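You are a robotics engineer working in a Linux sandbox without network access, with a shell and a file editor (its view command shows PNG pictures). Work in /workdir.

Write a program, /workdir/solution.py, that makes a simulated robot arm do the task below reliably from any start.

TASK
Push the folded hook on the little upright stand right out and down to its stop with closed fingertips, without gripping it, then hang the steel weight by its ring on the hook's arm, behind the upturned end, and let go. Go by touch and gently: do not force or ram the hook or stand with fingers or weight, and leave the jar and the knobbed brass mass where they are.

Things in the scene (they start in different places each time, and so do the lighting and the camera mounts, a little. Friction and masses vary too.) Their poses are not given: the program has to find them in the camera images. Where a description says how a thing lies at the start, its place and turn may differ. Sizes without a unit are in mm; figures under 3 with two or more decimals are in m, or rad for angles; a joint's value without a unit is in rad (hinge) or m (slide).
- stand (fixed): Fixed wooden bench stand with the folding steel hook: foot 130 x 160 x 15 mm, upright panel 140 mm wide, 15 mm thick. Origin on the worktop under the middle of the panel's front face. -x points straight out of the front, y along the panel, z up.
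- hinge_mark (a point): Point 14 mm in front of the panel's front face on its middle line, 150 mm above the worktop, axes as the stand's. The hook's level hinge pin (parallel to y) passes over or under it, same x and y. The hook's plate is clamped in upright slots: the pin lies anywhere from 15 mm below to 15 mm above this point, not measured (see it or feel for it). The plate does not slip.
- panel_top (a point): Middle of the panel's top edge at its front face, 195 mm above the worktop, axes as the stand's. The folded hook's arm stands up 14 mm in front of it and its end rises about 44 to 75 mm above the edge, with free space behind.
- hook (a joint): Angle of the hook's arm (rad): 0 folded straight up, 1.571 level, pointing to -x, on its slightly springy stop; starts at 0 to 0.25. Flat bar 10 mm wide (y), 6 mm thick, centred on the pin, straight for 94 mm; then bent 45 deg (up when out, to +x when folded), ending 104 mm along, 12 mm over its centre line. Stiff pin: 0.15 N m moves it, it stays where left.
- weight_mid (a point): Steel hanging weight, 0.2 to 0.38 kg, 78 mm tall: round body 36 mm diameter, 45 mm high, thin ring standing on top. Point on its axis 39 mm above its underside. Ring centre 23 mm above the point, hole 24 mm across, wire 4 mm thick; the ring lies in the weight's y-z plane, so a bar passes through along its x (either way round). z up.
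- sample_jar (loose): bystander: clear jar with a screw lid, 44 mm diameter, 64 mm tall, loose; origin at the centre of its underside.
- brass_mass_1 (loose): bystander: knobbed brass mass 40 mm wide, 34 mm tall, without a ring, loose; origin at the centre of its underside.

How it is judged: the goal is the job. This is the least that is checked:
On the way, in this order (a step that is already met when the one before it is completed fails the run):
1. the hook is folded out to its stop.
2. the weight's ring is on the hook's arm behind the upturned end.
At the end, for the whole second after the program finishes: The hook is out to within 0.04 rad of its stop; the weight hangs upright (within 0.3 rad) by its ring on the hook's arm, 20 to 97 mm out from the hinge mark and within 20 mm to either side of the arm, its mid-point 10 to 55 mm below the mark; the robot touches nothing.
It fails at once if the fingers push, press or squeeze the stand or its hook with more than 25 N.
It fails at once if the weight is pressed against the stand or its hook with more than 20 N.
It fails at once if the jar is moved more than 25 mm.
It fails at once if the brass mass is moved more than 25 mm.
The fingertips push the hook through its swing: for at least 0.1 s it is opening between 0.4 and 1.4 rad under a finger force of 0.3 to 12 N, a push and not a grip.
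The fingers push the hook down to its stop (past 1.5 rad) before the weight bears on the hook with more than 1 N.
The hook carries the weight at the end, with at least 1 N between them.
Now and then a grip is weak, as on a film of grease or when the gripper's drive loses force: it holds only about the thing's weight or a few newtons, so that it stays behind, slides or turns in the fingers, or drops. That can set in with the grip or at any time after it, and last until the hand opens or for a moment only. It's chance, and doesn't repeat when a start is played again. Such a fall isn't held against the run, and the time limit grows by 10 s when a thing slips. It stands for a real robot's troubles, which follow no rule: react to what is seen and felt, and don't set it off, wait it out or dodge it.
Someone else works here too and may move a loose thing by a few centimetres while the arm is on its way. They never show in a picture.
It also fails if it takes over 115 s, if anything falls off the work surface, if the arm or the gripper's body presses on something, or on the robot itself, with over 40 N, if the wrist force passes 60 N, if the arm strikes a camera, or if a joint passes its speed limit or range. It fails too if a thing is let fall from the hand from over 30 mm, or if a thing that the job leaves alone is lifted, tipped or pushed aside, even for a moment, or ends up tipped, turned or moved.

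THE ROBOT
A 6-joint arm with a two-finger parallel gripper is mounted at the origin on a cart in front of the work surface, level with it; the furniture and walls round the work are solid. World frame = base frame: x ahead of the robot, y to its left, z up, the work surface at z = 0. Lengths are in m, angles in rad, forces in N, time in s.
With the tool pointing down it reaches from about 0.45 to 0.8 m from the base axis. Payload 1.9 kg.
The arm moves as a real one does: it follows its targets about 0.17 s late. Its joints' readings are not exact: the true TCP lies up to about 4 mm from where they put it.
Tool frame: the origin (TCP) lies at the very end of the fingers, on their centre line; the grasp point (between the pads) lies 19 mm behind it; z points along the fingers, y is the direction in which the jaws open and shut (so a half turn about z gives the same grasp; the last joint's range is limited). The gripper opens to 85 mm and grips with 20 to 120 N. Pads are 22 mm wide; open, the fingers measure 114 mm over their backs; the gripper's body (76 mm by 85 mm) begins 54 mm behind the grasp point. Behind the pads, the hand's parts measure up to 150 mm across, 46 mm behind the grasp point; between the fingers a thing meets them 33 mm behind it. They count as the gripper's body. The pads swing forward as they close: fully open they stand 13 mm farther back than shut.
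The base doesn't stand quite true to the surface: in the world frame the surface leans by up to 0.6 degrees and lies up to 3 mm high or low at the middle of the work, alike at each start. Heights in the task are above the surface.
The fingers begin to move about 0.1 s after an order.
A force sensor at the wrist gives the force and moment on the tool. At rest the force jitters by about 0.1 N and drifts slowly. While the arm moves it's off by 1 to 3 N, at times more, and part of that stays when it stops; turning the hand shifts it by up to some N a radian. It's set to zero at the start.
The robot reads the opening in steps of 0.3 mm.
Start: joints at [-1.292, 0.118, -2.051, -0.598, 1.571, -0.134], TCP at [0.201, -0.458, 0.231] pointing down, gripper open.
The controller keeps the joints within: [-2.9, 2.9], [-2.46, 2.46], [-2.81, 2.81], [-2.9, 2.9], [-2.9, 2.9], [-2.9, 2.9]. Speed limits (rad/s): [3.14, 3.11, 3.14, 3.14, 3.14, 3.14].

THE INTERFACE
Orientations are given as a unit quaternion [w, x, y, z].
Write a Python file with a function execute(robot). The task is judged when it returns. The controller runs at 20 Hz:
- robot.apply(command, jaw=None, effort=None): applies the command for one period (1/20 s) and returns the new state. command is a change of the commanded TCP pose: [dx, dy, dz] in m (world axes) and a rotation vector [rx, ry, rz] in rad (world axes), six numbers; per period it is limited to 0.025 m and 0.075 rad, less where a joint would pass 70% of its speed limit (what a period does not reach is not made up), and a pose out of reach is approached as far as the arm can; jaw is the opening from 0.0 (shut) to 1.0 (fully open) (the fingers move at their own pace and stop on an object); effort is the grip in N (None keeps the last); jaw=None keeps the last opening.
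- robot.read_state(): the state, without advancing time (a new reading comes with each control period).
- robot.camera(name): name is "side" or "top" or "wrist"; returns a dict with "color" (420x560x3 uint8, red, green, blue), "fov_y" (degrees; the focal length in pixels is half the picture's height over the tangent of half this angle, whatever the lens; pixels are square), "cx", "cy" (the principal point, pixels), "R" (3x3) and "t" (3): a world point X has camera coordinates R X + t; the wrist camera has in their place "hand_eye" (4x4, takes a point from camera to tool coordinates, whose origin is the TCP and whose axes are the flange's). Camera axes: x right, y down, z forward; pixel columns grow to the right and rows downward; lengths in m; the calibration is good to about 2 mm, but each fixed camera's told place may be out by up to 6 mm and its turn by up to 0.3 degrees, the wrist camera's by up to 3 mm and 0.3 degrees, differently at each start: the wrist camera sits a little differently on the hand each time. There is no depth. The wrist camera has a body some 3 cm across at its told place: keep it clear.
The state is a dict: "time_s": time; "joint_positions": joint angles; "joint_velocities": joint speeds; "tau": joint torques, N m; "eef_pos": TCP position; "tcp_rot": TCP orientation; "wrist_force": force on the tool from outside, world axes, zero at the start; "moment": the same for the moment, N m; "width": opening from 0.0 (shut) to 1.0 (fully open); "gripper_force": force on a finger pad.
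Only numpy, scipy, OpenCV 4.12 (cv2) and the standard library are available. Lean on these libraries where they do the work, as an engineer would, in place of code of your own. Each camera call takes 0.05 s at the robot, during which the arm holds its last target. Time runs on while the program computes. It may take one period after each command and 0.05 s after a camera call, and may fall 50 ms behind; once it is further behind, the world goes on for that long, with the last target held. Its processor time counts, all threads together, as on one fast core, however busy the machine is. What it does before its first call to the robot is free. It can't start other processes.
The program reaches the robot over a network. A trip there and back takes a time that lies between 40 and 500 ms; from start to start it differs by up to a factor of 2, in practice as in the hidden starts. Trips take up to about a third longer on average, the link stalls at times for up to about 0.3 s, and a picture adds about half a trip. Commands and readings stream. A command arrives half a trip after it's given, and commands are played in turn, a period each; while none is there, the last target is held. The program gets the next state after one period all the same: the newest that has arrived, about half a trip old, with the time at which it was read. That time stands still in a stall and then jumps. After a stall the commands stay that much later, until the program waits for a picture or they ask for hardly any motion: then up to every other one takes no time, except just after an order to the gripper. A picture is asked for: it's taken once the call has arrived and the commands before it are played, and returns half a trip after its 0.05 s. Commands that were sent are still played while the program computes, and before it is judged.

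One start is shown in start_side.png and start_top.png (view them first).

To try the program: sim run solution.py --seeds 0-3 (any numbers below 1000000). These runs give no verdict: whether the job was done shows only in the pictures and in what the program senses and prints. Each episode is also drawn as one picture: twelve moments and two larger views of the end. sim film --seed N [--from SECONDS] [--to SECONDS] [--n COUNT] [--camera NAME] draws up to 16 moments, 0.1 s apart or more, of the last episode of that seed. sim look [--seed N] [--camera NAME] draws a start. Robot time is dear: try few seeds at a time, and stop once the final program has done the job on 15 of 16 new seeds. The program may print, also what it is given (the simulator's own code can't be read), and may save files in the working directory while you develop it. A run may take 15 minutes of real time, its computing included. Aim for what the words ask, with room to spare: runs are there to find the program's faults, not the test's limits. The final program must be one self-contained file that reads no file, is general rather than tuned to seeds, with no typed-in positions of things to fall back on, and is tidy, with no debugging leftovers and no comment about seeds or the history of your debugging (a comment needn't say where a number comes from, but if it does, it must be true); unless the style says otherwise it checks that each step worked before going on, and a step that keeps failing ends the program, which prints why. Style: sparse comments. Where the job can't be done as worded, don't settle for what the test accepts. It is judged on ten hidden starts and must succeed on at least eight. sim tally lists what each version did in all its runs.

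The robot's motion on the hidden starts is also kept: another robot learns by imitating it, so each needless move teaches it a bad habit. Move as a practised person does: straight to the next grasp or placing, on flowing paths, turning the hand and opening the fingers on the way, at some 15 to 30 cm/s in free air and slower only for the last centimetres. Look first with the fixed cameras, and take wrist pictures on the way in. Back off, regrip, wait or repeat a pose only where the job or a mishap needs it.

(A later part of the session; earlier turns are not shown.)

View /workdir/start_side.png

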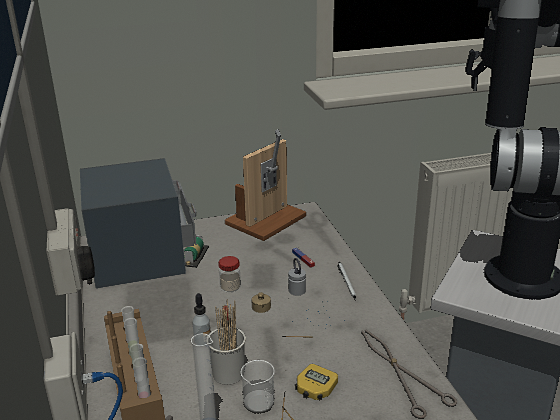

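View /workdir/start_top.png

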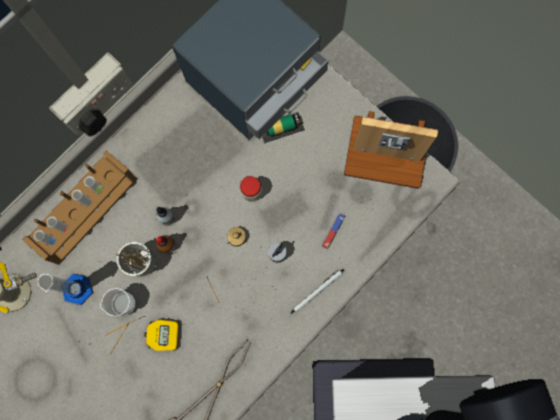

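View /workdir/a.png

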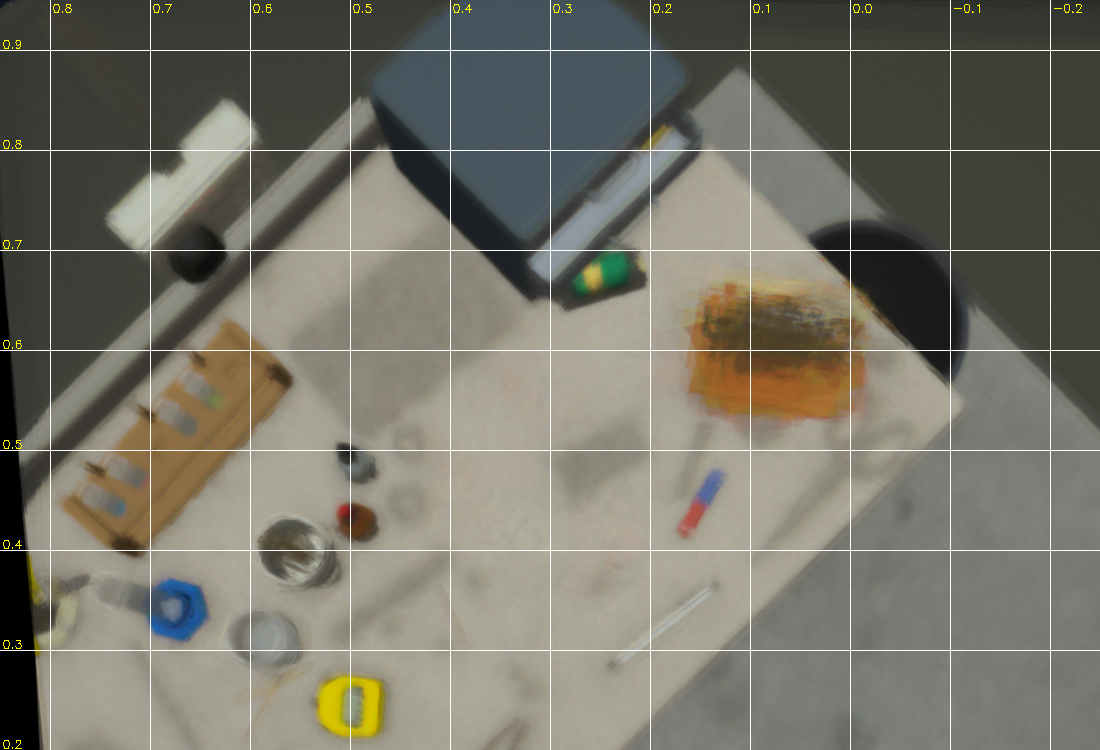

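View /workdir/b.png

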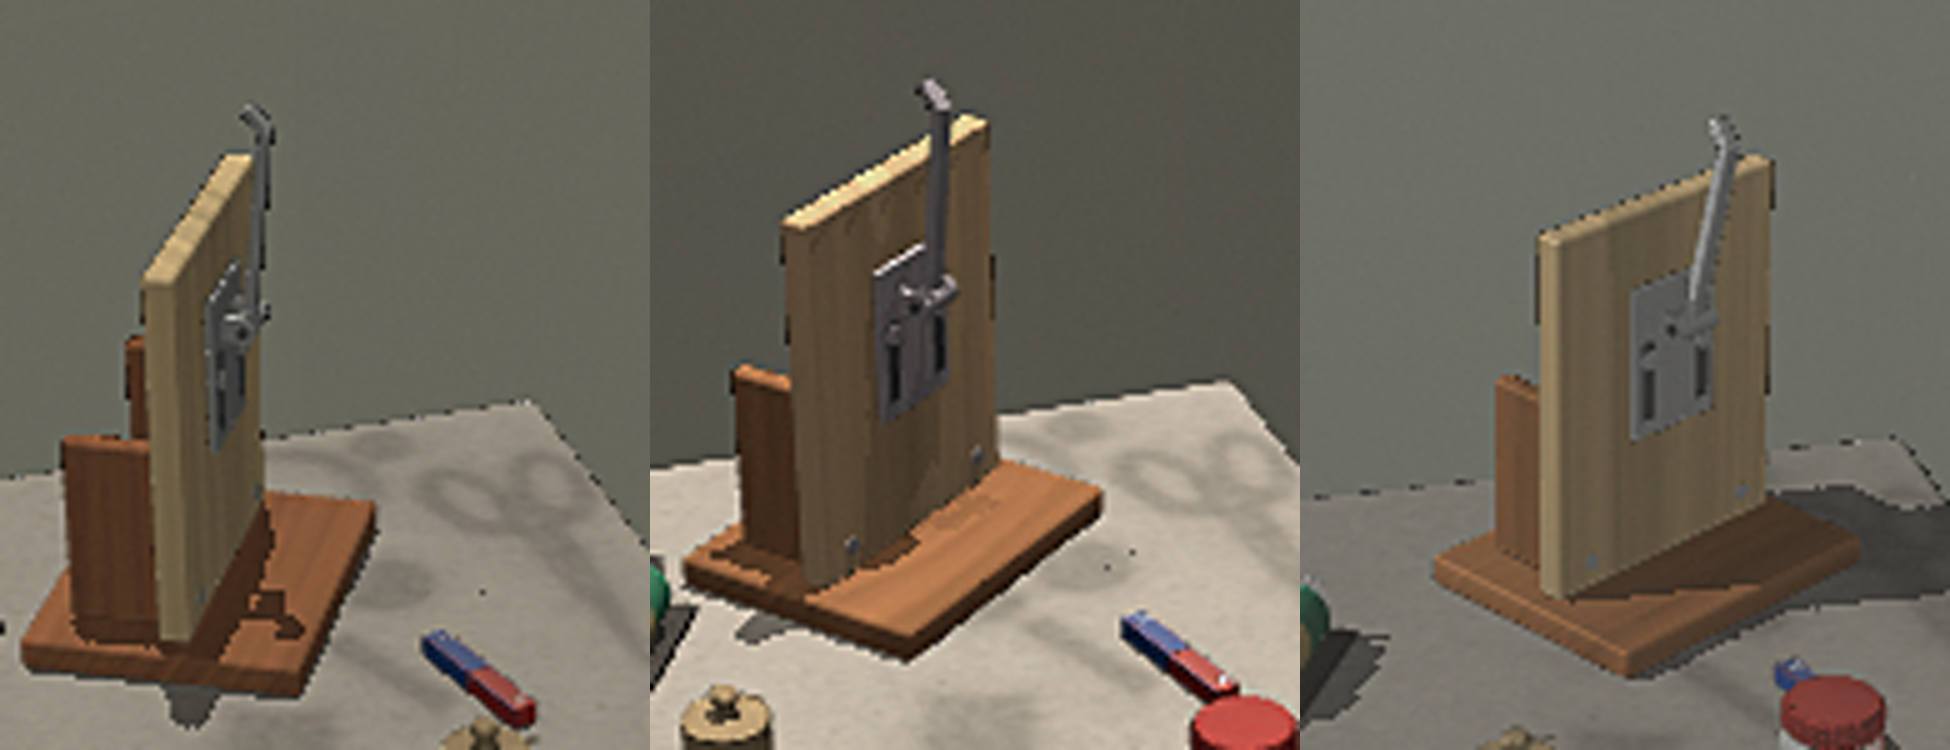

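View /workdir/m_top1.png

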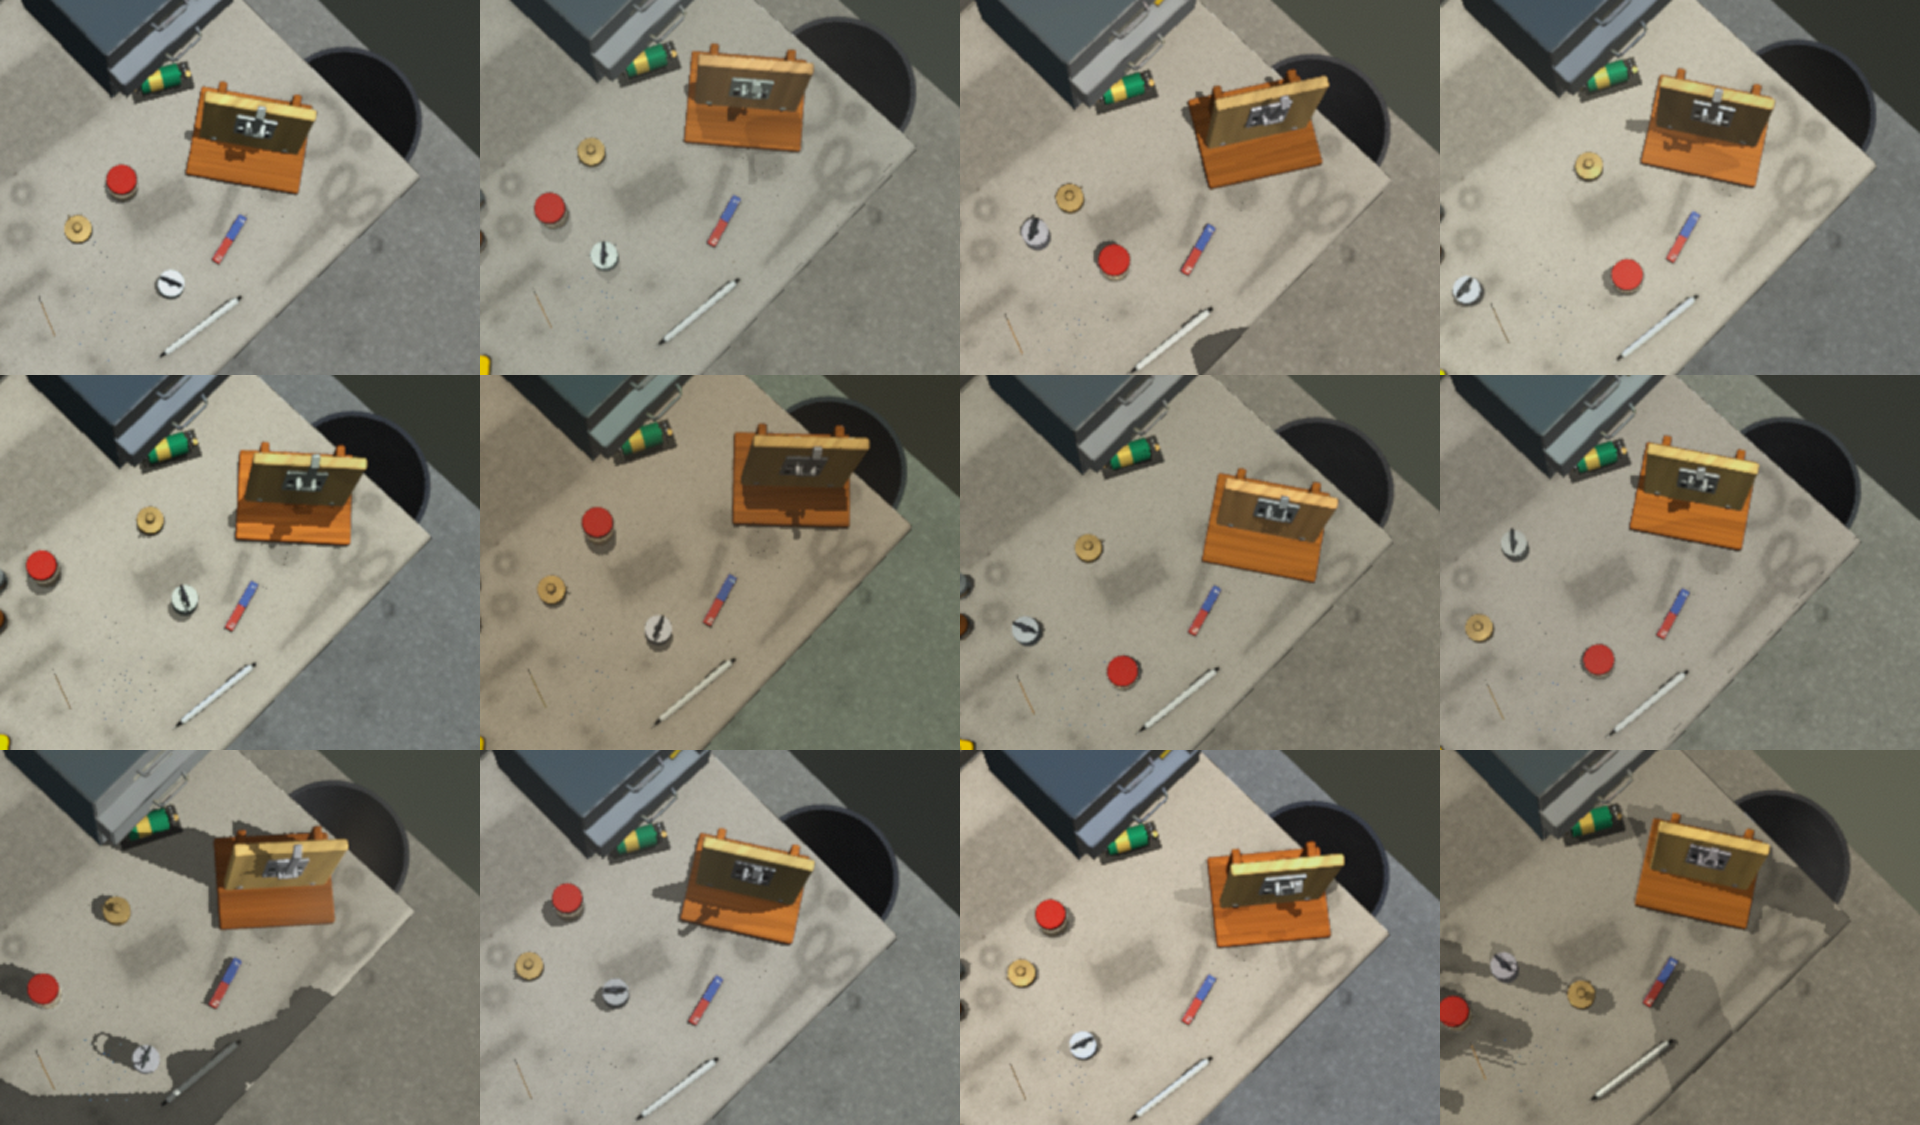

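```bash
cd /workdir; cat > v0.py <<'E'
import numpy as np, cv2, time, pickle
from scipy.optimize import least_squares
from scipy.spatial.transform import Rotation as Rot
cv2.setNumThreads(1)
def rotz(a):
    c,s=np.cos(a),np.sin(a); return np.array([[c,-s,0],[s,c,0],[0,0,1.]])
class View:
    def __init__(s,shot,R=None,t=None):
        s.rgb=shot['color']; s.f=210/np.tan(np.radians(shot['fov_y'])/2); s.c=np.array([shot['cx'],shot['cy']])
        s.R=np.array(shot['R'] if R is None else R); s.t=np.array(shot['t'] if t is None else t); s.eye=-s.R.T@s.t
    def project(s,P):
        Q=P@s.R.T+s.t; return Q[...,:2]/Q[...,2:]*s.f+s.c
    def at(s,uv,z):
        d=np.append((np.asarray(uv)-s.c)/s.f,1)@s.R; return s.eye+d*(z-s.eye[2])/d[2]
def wood(v):
    im=v.rgb.astype(np.float32); g=np.median(im[::8,::8].reshape(-1,3)/ (im[::8,::8].reshape(-1,3).sum(1,keepdims=True)+1),0)
    im=im/(3*g); r,gr,b=im[...,0],im[...,1],im[...,2]
    return ((r-b)/(r+12)>0.3)&(gr>b*1.1)&(r>0.9*gr)
if __name__=='__main__':
  D=[pickle.load(open(f'data/s{i}.pkl','rb')) for i in range(24)]
  ims=[]
  for d in D:
    v=View(d['top']); m=wood(v); o=v.rgb[...,::-1].copy(); o[m]=(255,0,255); ims.append(cv2.resize(o,None,fx=.57,fy=.57,interpolation=cv2.INTER_AREA))
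  cv2.imwrite('a.png',np.vstack([np.hstack(ims[i:i+6]) for i in range(0,24,6)]))
E
python3 v0.py
cat > explore.py <<'E'
import numpy as np, pickle, os, sys
sys.path.insert(0,'/workdir')
from scipy.spatial.transform import Rotation as Rot
def down(yaw,pitch=0,roll=0): return Rot.from_euler('z',yaw)*Rot.from_euler('y',pitch)*Rot.from_euler('x',np.pi+roll)
def execute(robot):
    s=robot.read_state(); log=[]; shots=[]
    p=np.array(s['eef_pos']); q=s['tcp_rot']; R=Rot.from_quat([*q[1:],q[0]])
    def go(p1,R1,T,jaw=None):
        nonlocal p,R
        n=int(T*20); dp=np.array(p1)-p; dr=(R1*R.inv()).as_rotvec(); u=np.linspace(0,1,n+1); u=np.diff(u**3*(10-15*u+6*u*u))
        for k in u:
            p=p+dp*k; st=robot.apply(np.r_[dp*k,dr*k],jaw); log.append((p.copy(),st))
        R=R1
    def snap(name='wrist'):
        for k in range(8): st=robot.apply(np.zeros(6)); log.append((p.copy(),st))
        c=robot.camera(name); shots.append((name,c,robot.read_state(),p.copy(),R.as_matrix()))
    for n in('top','side','wrist'): shots.append((n,robot.camera(n),robot.read_state(),p.copy(),R.as_matrix()))
    go([.52,-.08,.30],down(0),2.5,0.0); snap()
    go([.50,.0,.30],down(0,-.35),1.2); snap()
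    go([.58,.08,.30],down(0),1.2); snap()
    go([.63,.08,.30],down(0),.8); snap(); snap('side')
    go([.45,.3,.22],down(.6),1.6,1.0); snap();snap('top')
    go([.45,.3,.14],down(.6),1.,.7); snap()
    go([.42,.08,.15],down(0),1.6,.42); snap(); snap('side')
    pickle.dump((log,shots),open('/workdir/data/ex.pkl','wb'))
E
sim run explore.py --seeds 0; mv data/ex.pkl data/ex0.pkl
python3 - <<'E'
import pickle,cv2,numpy as np
log,shots=pickle.load(open('/workdir/data/ex0.pkl','rb'))
ims=[s[1]['color'][...,::-1] for s in shots[2:]]; ims+= [ims[0]*0]*(12-len(ims))
cv2.imwrite('/workdir/b.png',np.vstack([np.hstack(ims[i:i+3]) for i in range(0,12,3)]))
np.set_printoptions(precision=4,suppress=True,linewidth=200)
for s in shots: print(s[0],s[2]['time_s'],s[2]['eef_pos']-s[3],s[2]['joint_positions'],s[2]['wrist_force'],s[2]['width'])
for p,s in log[:62:2]: print(s['time_s'],p,s['eef_pos'],s['wrist_force'],s['width'])
E
```

View /workdir/a.png

View /workdir/b.png

```text
seed 0: ran (22.34 s)
  peaks (forces smoothed over 0.04 s; joint_speed as a share of its limit): {'wrist_N': 1.32, 'joint_speed': 0.34}
seed 0 drawn, picture: /workdir/pics/film_27_0.png
1 run
top 0.35 [-0.  0. -0.] [-1.292   0.1182 -2.0514 -0.5976  1.5708 -0.134 ] [0.0957 0.2079 0.0323] 0.9991803278688525
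side 0.9167 [ 0.  0. -0.] [-1.2919  0.1182 -2.0514 -0.5975  1.5708 -0.134 ] [0.098  0.1686 0.0838] 0.9991803278688525
wrist 1.4 [ 0.  0. -0.] [-1.292   0.1182 -2.0514 -0.5976  1.5708 -0.134 ] [ 0.087   0.0457 -0.0971] 0.9991803278688525
wrist 4.8667 [-0.     -0.0004  0.0005] [-0.2807  0.0948 -1.8104 -0.3356  1.5708 -0.2804] [-0.9941 -0.3123 -0.1733] 0.0
wrist 7.0833 [ 0.0001 -0.0003  0.0005] [-0.1592 -0.0235 -2.2759 -1.0286  1.6251 -0.1496] [-0.659   0.1181 -0.5661] 0.0
wrist 9.2083 [-0.     -0.0003  0.0006] [ 0.0221  0.2551 -1.6137 -0.2996  1.5709  0.0224] [-1.0762 -0.4737 -0.1066] 0.0
wrist 10.9917 [-0.0002  0.0011  0.0006] [ 0.0226  0.3904 -1.4237 -0.2446  1.5706  0.0209] [-0.8633  0.3131 -0.1401] 0.0
side 11.9167 [ 0.0001 -0.0003  0.0005] [ 0.0205  0.3906 -1.4236 -0.2446  1.5706  0.0206] [-0.9829 -0.1286 -0.305 ] 0.0
wrist 14.4667 [ 0.0002 -0.0004  0.0006] [ 0.4633  0.2402 -1.9417 -0.6126  1.5706 -0.1363] [-0.8259 -0.563   0.1291] 0.9991803278688525
top 15.3333 [ 0.0001 -0.0003  0.0005] [ 0.4637  0.2404 -1.9418 -0.6127  1.5706 -0.1363] [-0.7946 -0.471  -0.0071] 0.9991803278688525
wrist 17.325 [ 0.0002 -0.0002  0.0007] [ 0.4637  0.4094 -2.061  -0.9012  1.5706 -0.1363] [-0.7485 -0.6894 -0.2932] 0.7012880562060889
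wrist 19.9333 [ 0.0001 -0.0001  0.0005] [ 0.0311  0.1411 -2.4242 -0.9957  1.5706  0.0309] [-0.5087  0.4435 -0.1092] 0.4189110070257611
side 20.9 [ 0.0001 -0.0002  0.0005] [ 0.0308  0.1411 -2.4242 -0.9957  1.5706  0.0309] [-0.3237  0.2928  0.1177] 0.4189110070257611
1.4333 [ 0.2006 -0.4577  0.2308] [ 0.2005 -0.4577  0.2308] [-0.0008 -0.1753  0.11  ] 0.9991803278688525
1.5333 [ 0.2012 -0.457   0.2309] [ 0.2005 -0.4577  0.2308] [-0.0056  0.0301  0.0503] 0.9991803278688525
1.6833 [ 0.2033 -0.4545  0.2314] [ 0.2005 -0.4577  0.2308] [-0.0563  0.2119 -0.024 ] 0.9991803278688525
1.7917 [ 0.2076 -0.4494  0.2323] [ 0.2005 -0.4578  0.2308] [ 0.0409  0.1613 -0.0592] 0.9991803278688525
1.8917 [ 0.2145 -0.4412  0.2338] [ 0.2005 -0.4578  0.2308] [ 0.2059  0.0998 -0.0873] 0.9588407494145199
1.9667 [ 0.2243 -0.4296  0.236 ] [ 0.2005 -0.4578  0.2309] [ 0.2611  0.0109 -0.1303] 0.8440281030444964
2.05 [ 0.2371 -0.4146  0.2387] [ 0.2006 -0.4578  0.2317] [ 0.0771  0.0022 -0.537 ] 0.704391100702576
2.175 [ 0.2526 -0.3962  0.2421] [ 0.2034 -0.4554  0.2333] [-0.9314 -0.057  -0.369 ] 0.48407494145199065
2.25 [ 0.2708 -0.3747  0.246 ] [ 0.2069 -0.4513  0.2338] [-0.457  -0.2389  0.3219] 0.34443793911007026
2.3417 [ 0.2911 -0.3507  0.2504] [ 0.213  -0.4437  0.2345] [-0.0314  0.2604 -0.6248] 0.17377049180327866
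2.4917 [ 0.3132 -0.3246  0.2552] [ 0.2282 -0.4259  0.2376] [-1.3354 -0.4042 -1.0209] 0.0
2.5417 [ 0.3364 -0.2971  0.2602] [ 0.2346 -0.4184  0.239 ] [-1.9625 -0.424  -0.0898] 0.0
2.6417 [ 0.3603 -0.2689  0.2654] [ 0.2494 -0.401   0.2422] [-0.3841 -0.2923 -0.3975] 0.0
2.775 [ 0.3841 -0.2407  0.2706] [ 0.2732 -0.3732  0.2474] [ 0.25    0.5122 -1.7784] 0.0
2.9 [ 0.4074 -0.2132  0.2756] [ 0.298 -0.344  0.253] [1.4149 0.5679 0.386 ] 0.0
3.0 [ 0.4294 -0.1871  0.2804] [ 0.3124 -0.3268  0.2564] [-1.5575 -2.3266  0.5271] 0.0
3.0833 [ 0.4498 -0.1631  0.2848] [ 0.3263 -0.3086  0.2577] [-0.1732  0.9004  0.4776] 0.0
3.1417 [ 0.4679 -0.1416  0.2887] [ 0.3379 -0.2934  0.2589] [-0.9475 -0.2656 -0.3933] 0.0
3.275 [ 0.4835 -0.1232  0.2921] [ 0.3685 -0.2575  0.2658] [-0.0523 -0.2169  0.0877] 0.0
3.3917 [ 0.4962 -0.1081  0.2948] [ 0.3956 -0.2256  0.274 ] [-1.5275 -0.3929  0.4989] 0.0
3.4667 [ 0.506  -0.0965  0.297 ] [ 0.4125 -0.2056  0.2782] [-0.7517  0.2626 -0.0584] 0.0
3.5917 [ 0.513  -0.0883  0.2985] [ 0.4387 -0.1742  0.2838] [-0.8138  0.7636 -0.2511] 0.0
3.6833 [ 0.5173 -0.0832  0.2994] [ 0.4561 -0.1534  0.2876] [-0.3083 -0.0046  0.1377] 0.0
3.7417 [ 0.5194 -0.0807  0.2999] [ 0.4661 -0.1413  0.2898] [-0.8901 -0.2917 -0.2509] 0.0
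3.8917 [ 0.52 -0.08  0.3 ] [ 0.488  -0.1151  0.2946] [ 0.0018  0.3304 -0.836 ] 0.0
3.95 [ 0.52 -0.08  0.3 ] [ 0.4948 -0.1069  0.296 ] [-0.4816  0.6191 -0.4836] 0.0
4.0667 [ 0.52 -0.08  0.3 ] [ 0.5058 -0.0942  0.2984] [-0.5131 -0.0039  0.969 ] 0.0
4.175 [ 0.52 -0.08  0.3 ] [ 0.5131 -0.0869  0.2996] [-0.493  -0.2815 -0.0179] 0.0
4.275 [ 0.52 -0.08  0.3 ] [ 0.517  -0.083   0.3001] [-0.1655 -0.0877  0.1343] 0.0
4.8917 [ 0.52   -0.0799  0.3   ] [ 0.52   -0.0804  0.3005] [-0.815  -0.2098 -0.4586] 0.0
5.0667 [ 0.5197 -0.0787  0.3   ] [ 0.52   -0.0803  0.3005] [-0.9921 -0.3331 -0.3537] 0.0
```

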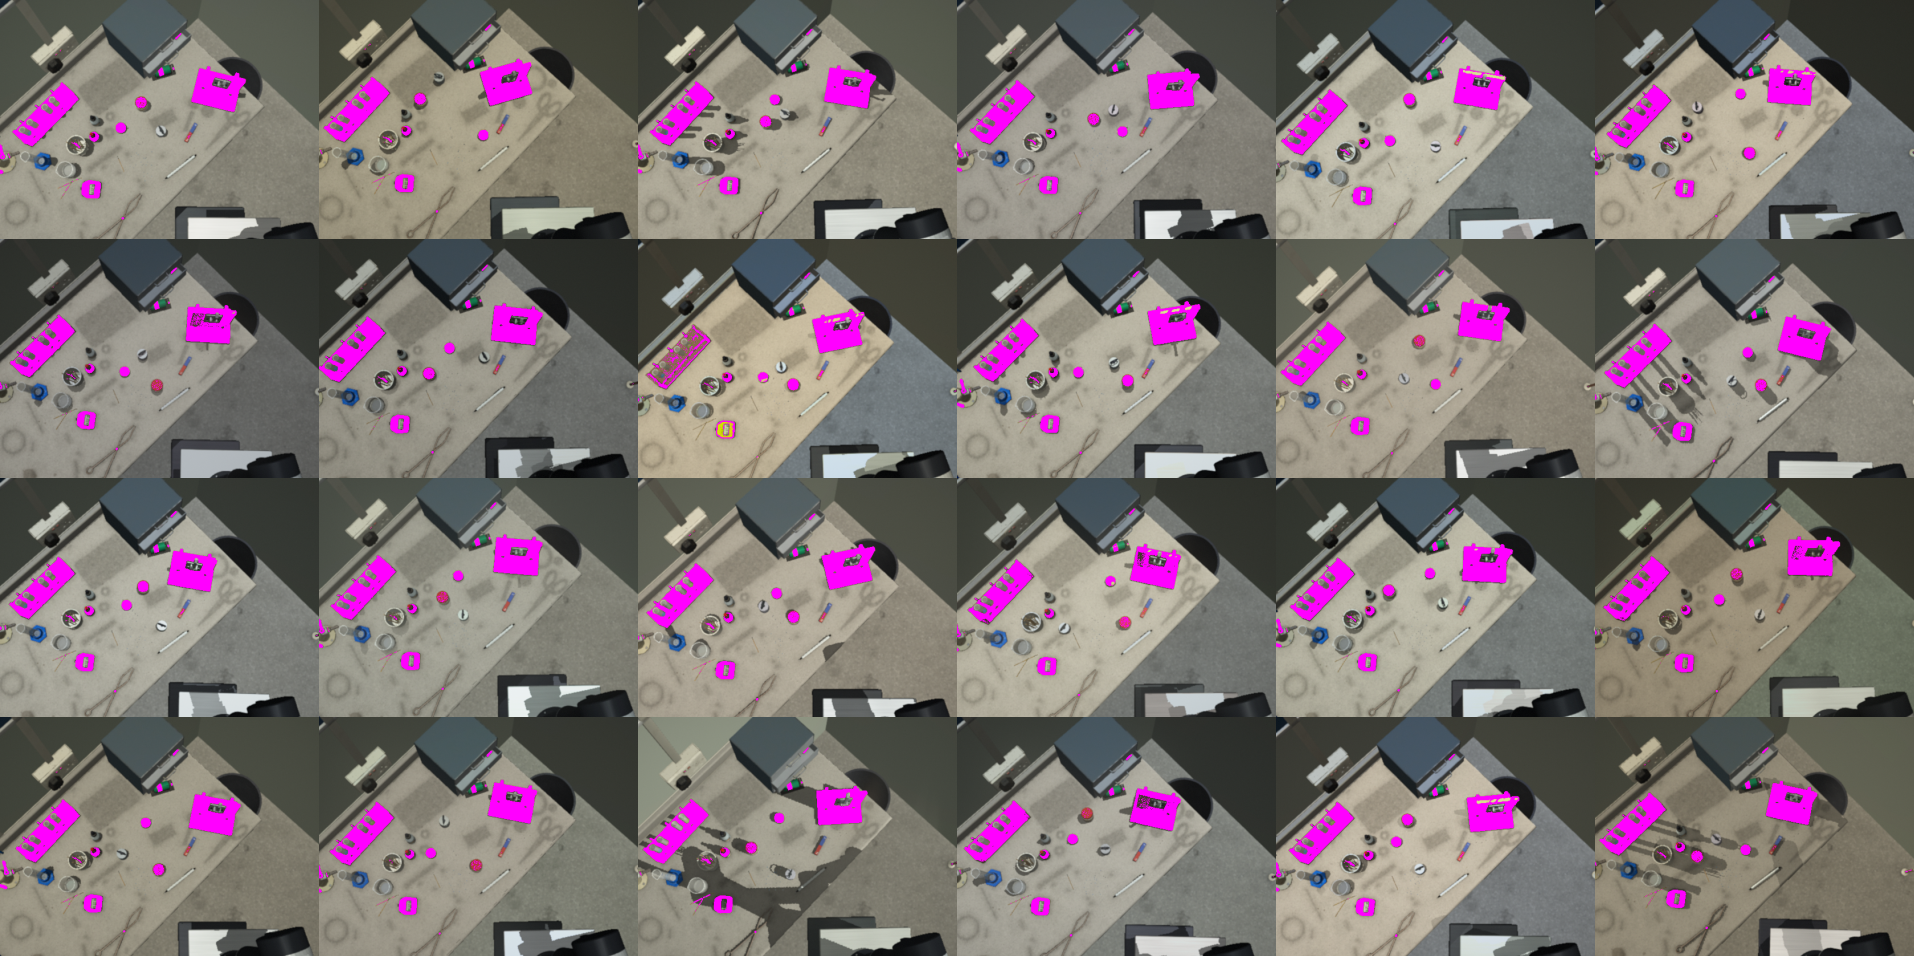

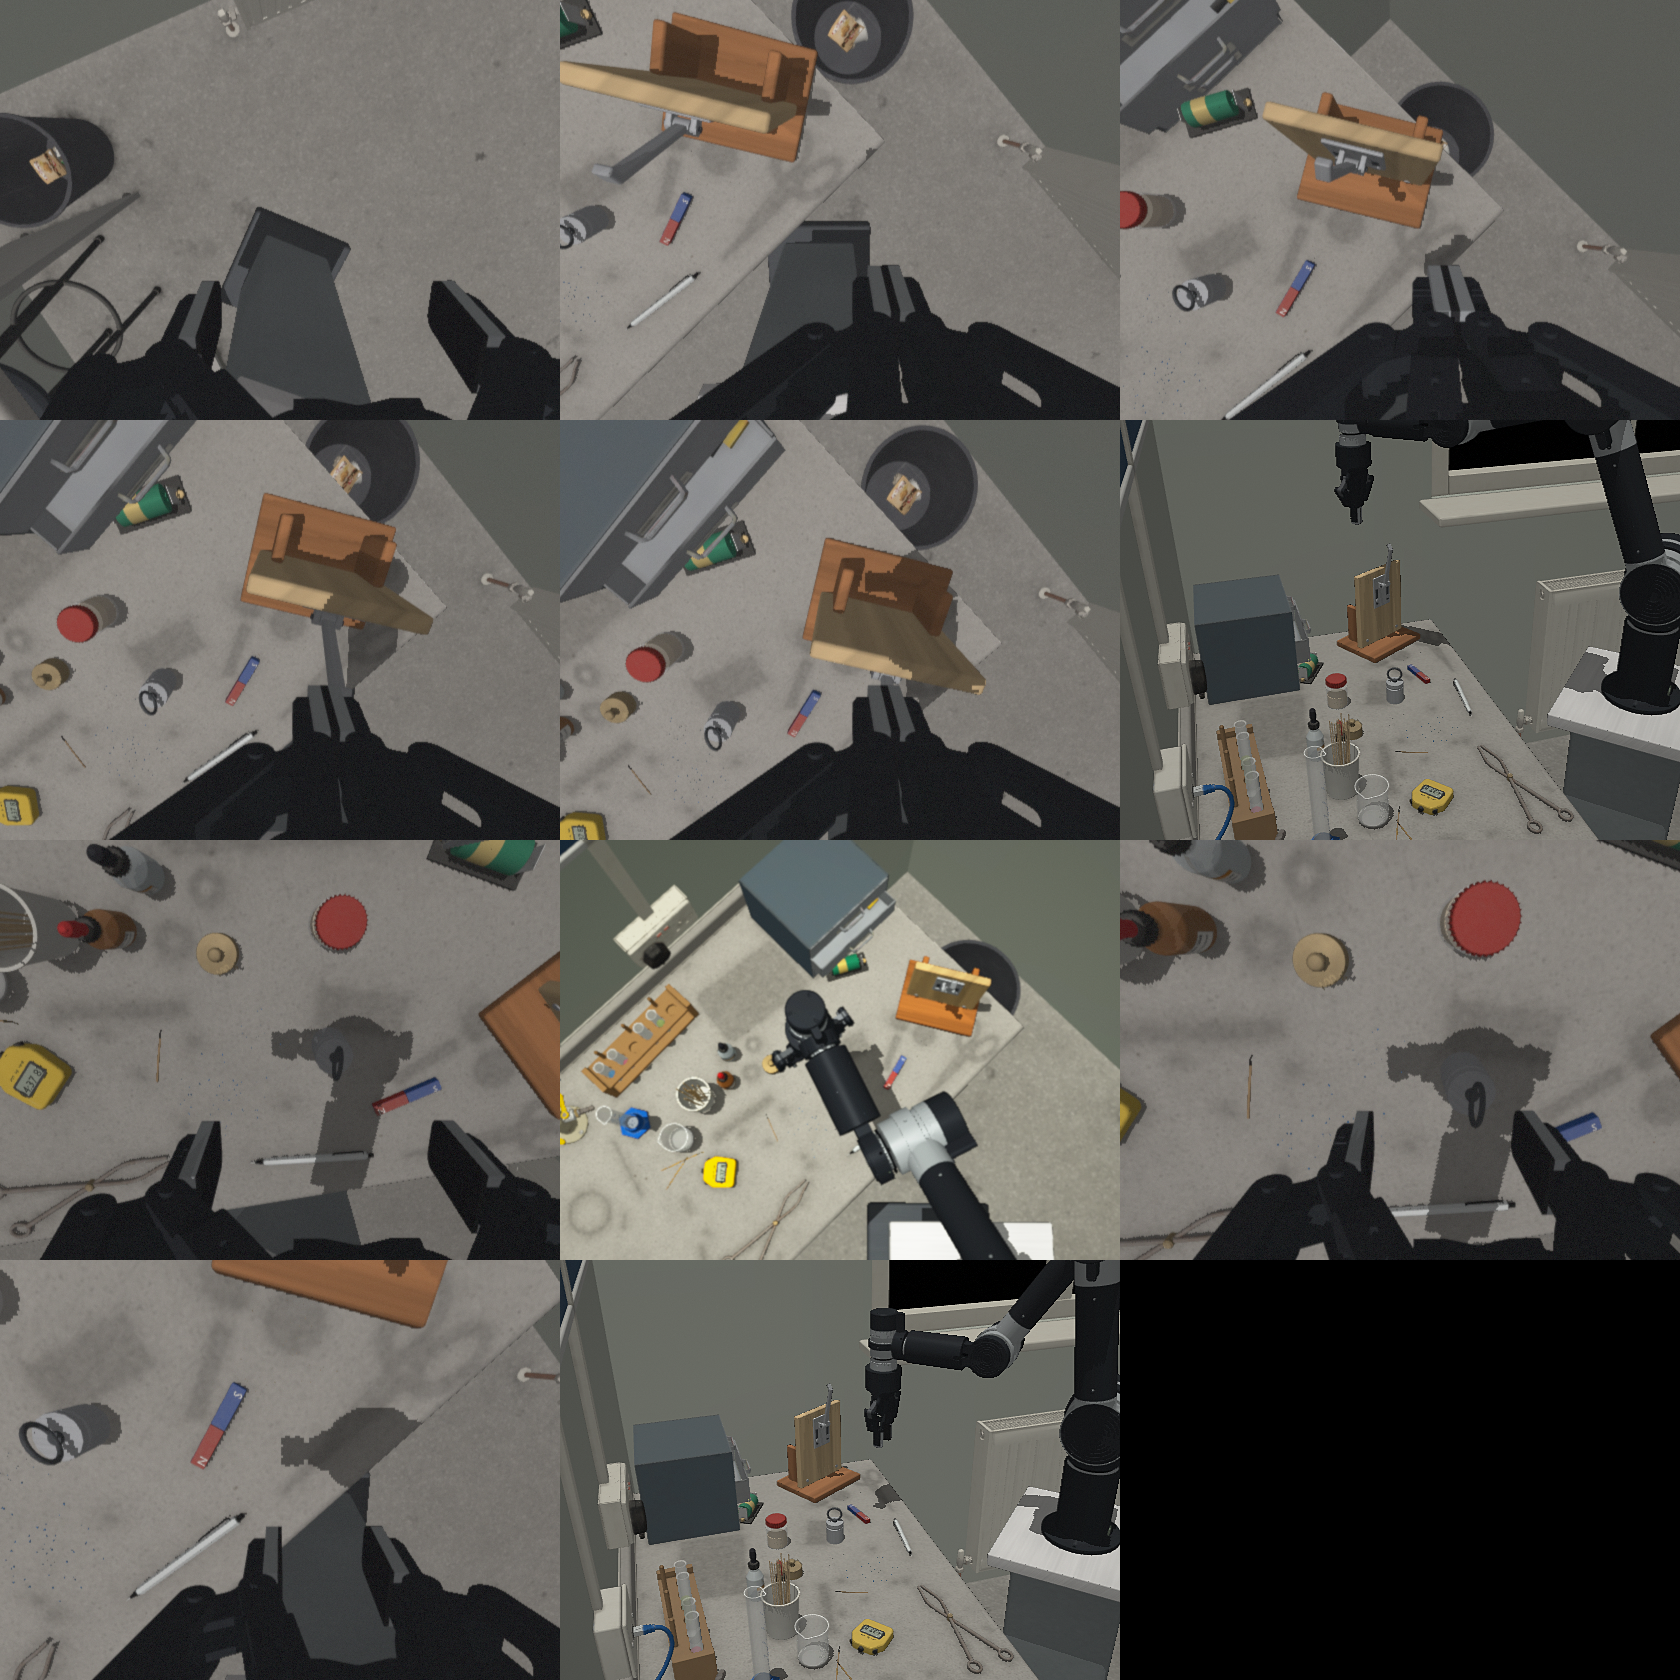

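```bash
cd /workdir; cat > v1.py <<'E'
from v0 import *
import itertools
def wrist_view(shot,st,corr=np.zeros(3)):
    q=st['tcp_rot']; R=Rot.from_quat([*q[1:],q[0]]).as_matrix(); H=shot['hand_eye']
    Rc=R@H[:3,:3]; eye=st['eef_pos']+R@(H[:3,3]+corr)
    v=View(shot,Rc.T,-Rc.T@eye); v.wrist=True; return v
def roty(a):
    c,s=np.cos(a),np.sin(a); return np.array([[c,0,s],[0,1,0],[-s,0,c]])
def box(lo,hi,R=np.eye(3),o=np.zeros(3)):
    lo,hi=np.array(lo)*1e-3,np.array(hi)*1e-3
    return (np.asarray(o)+R@(lo+hi)/2,(hi-lo)/2,R)
def stand_boxes(pin,ang,fx=-65):
    o=np.array([-.014,0,pin]); Rh=roty(-ang)
    return [box((0,-70,15),(15,70,195)),box((fx,-80,0),(fx+130,80,15)),
      box((-3,-5,0),(3,5,94),Rh,o),box((-3,-5,0),(3,5,15),Rh@roty(np.pi/4),o+Rh@[0,0,.094])]
def draw(v,boxes,R,o,k=3,img=None):
    im=cv2.resize(v.rgb[...,::-1],None,fx=k,fy=k,interpolation=cv2.INTER_CUBIC) if img is None else img
    for c,h,Rb in boxes:
        S=np.array(list(itertools.product((-1,1),repeat=3)))
        uv=(v.project(((S*h)@Rb.T+c)@R.T+o)+.5)*k-.5
        for i in range(8):
            for j in range(i):
                if (S[i]!=S[j]).sum()==1: cv2.line(im,tuple((uv[i]*16).astype(int)),tuple((uv[j]*16).astype(int)),(0,255,0),1,cv2.LINE_AA,4)
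    return im
if __name__=='__main__':
    log,shots=pickle.load(open('data/ex0.pkl','rb'))
    V=[wrist_view(s[1],s[2]) if s[0]=='wrist' else View(s[1]) for s in shots]
    np.set_printoptions(precision=4,suppress=True)
    a=V[4].at((1264-1120,111),.195);b=V[4].at((1440-1120,158),.195); print(a,b,np.linalg.norm(a-b))
    a=V[5].at((249,592-420),.195);b=V[5].at((430,633-420),.195); print(a,b,np.linalg.norm(a-b))
    o=(a+b)/2;o[2]=0; yaw=np.arctan2((a-b)[1],(a-b)[0])-np.pi/2; print(o,yaw)
    ims=[draw(V[i],stand_boxes(.155,.2),rotz(yaw),o,2)[:600] for i in (3,4,5,1,0,6)]
    cv2.imwrite('a.png',np.vstack([np.hstack(ims[i:i+2]) for i in (0,2,4)]))
E
python3 v1.py
```

View /workdir/a.png

```text
[0.6083 0.1207 0.195 ] [ 0.573 -0.011  0.195] 0.13627696881637855
[0.6057 0.1206 0.195 ] [ 0.5754 -0.0103  0.195 ] 0.13432087079643834
[0.5905 0.0552 0.    ] -0.22717808674828088
```

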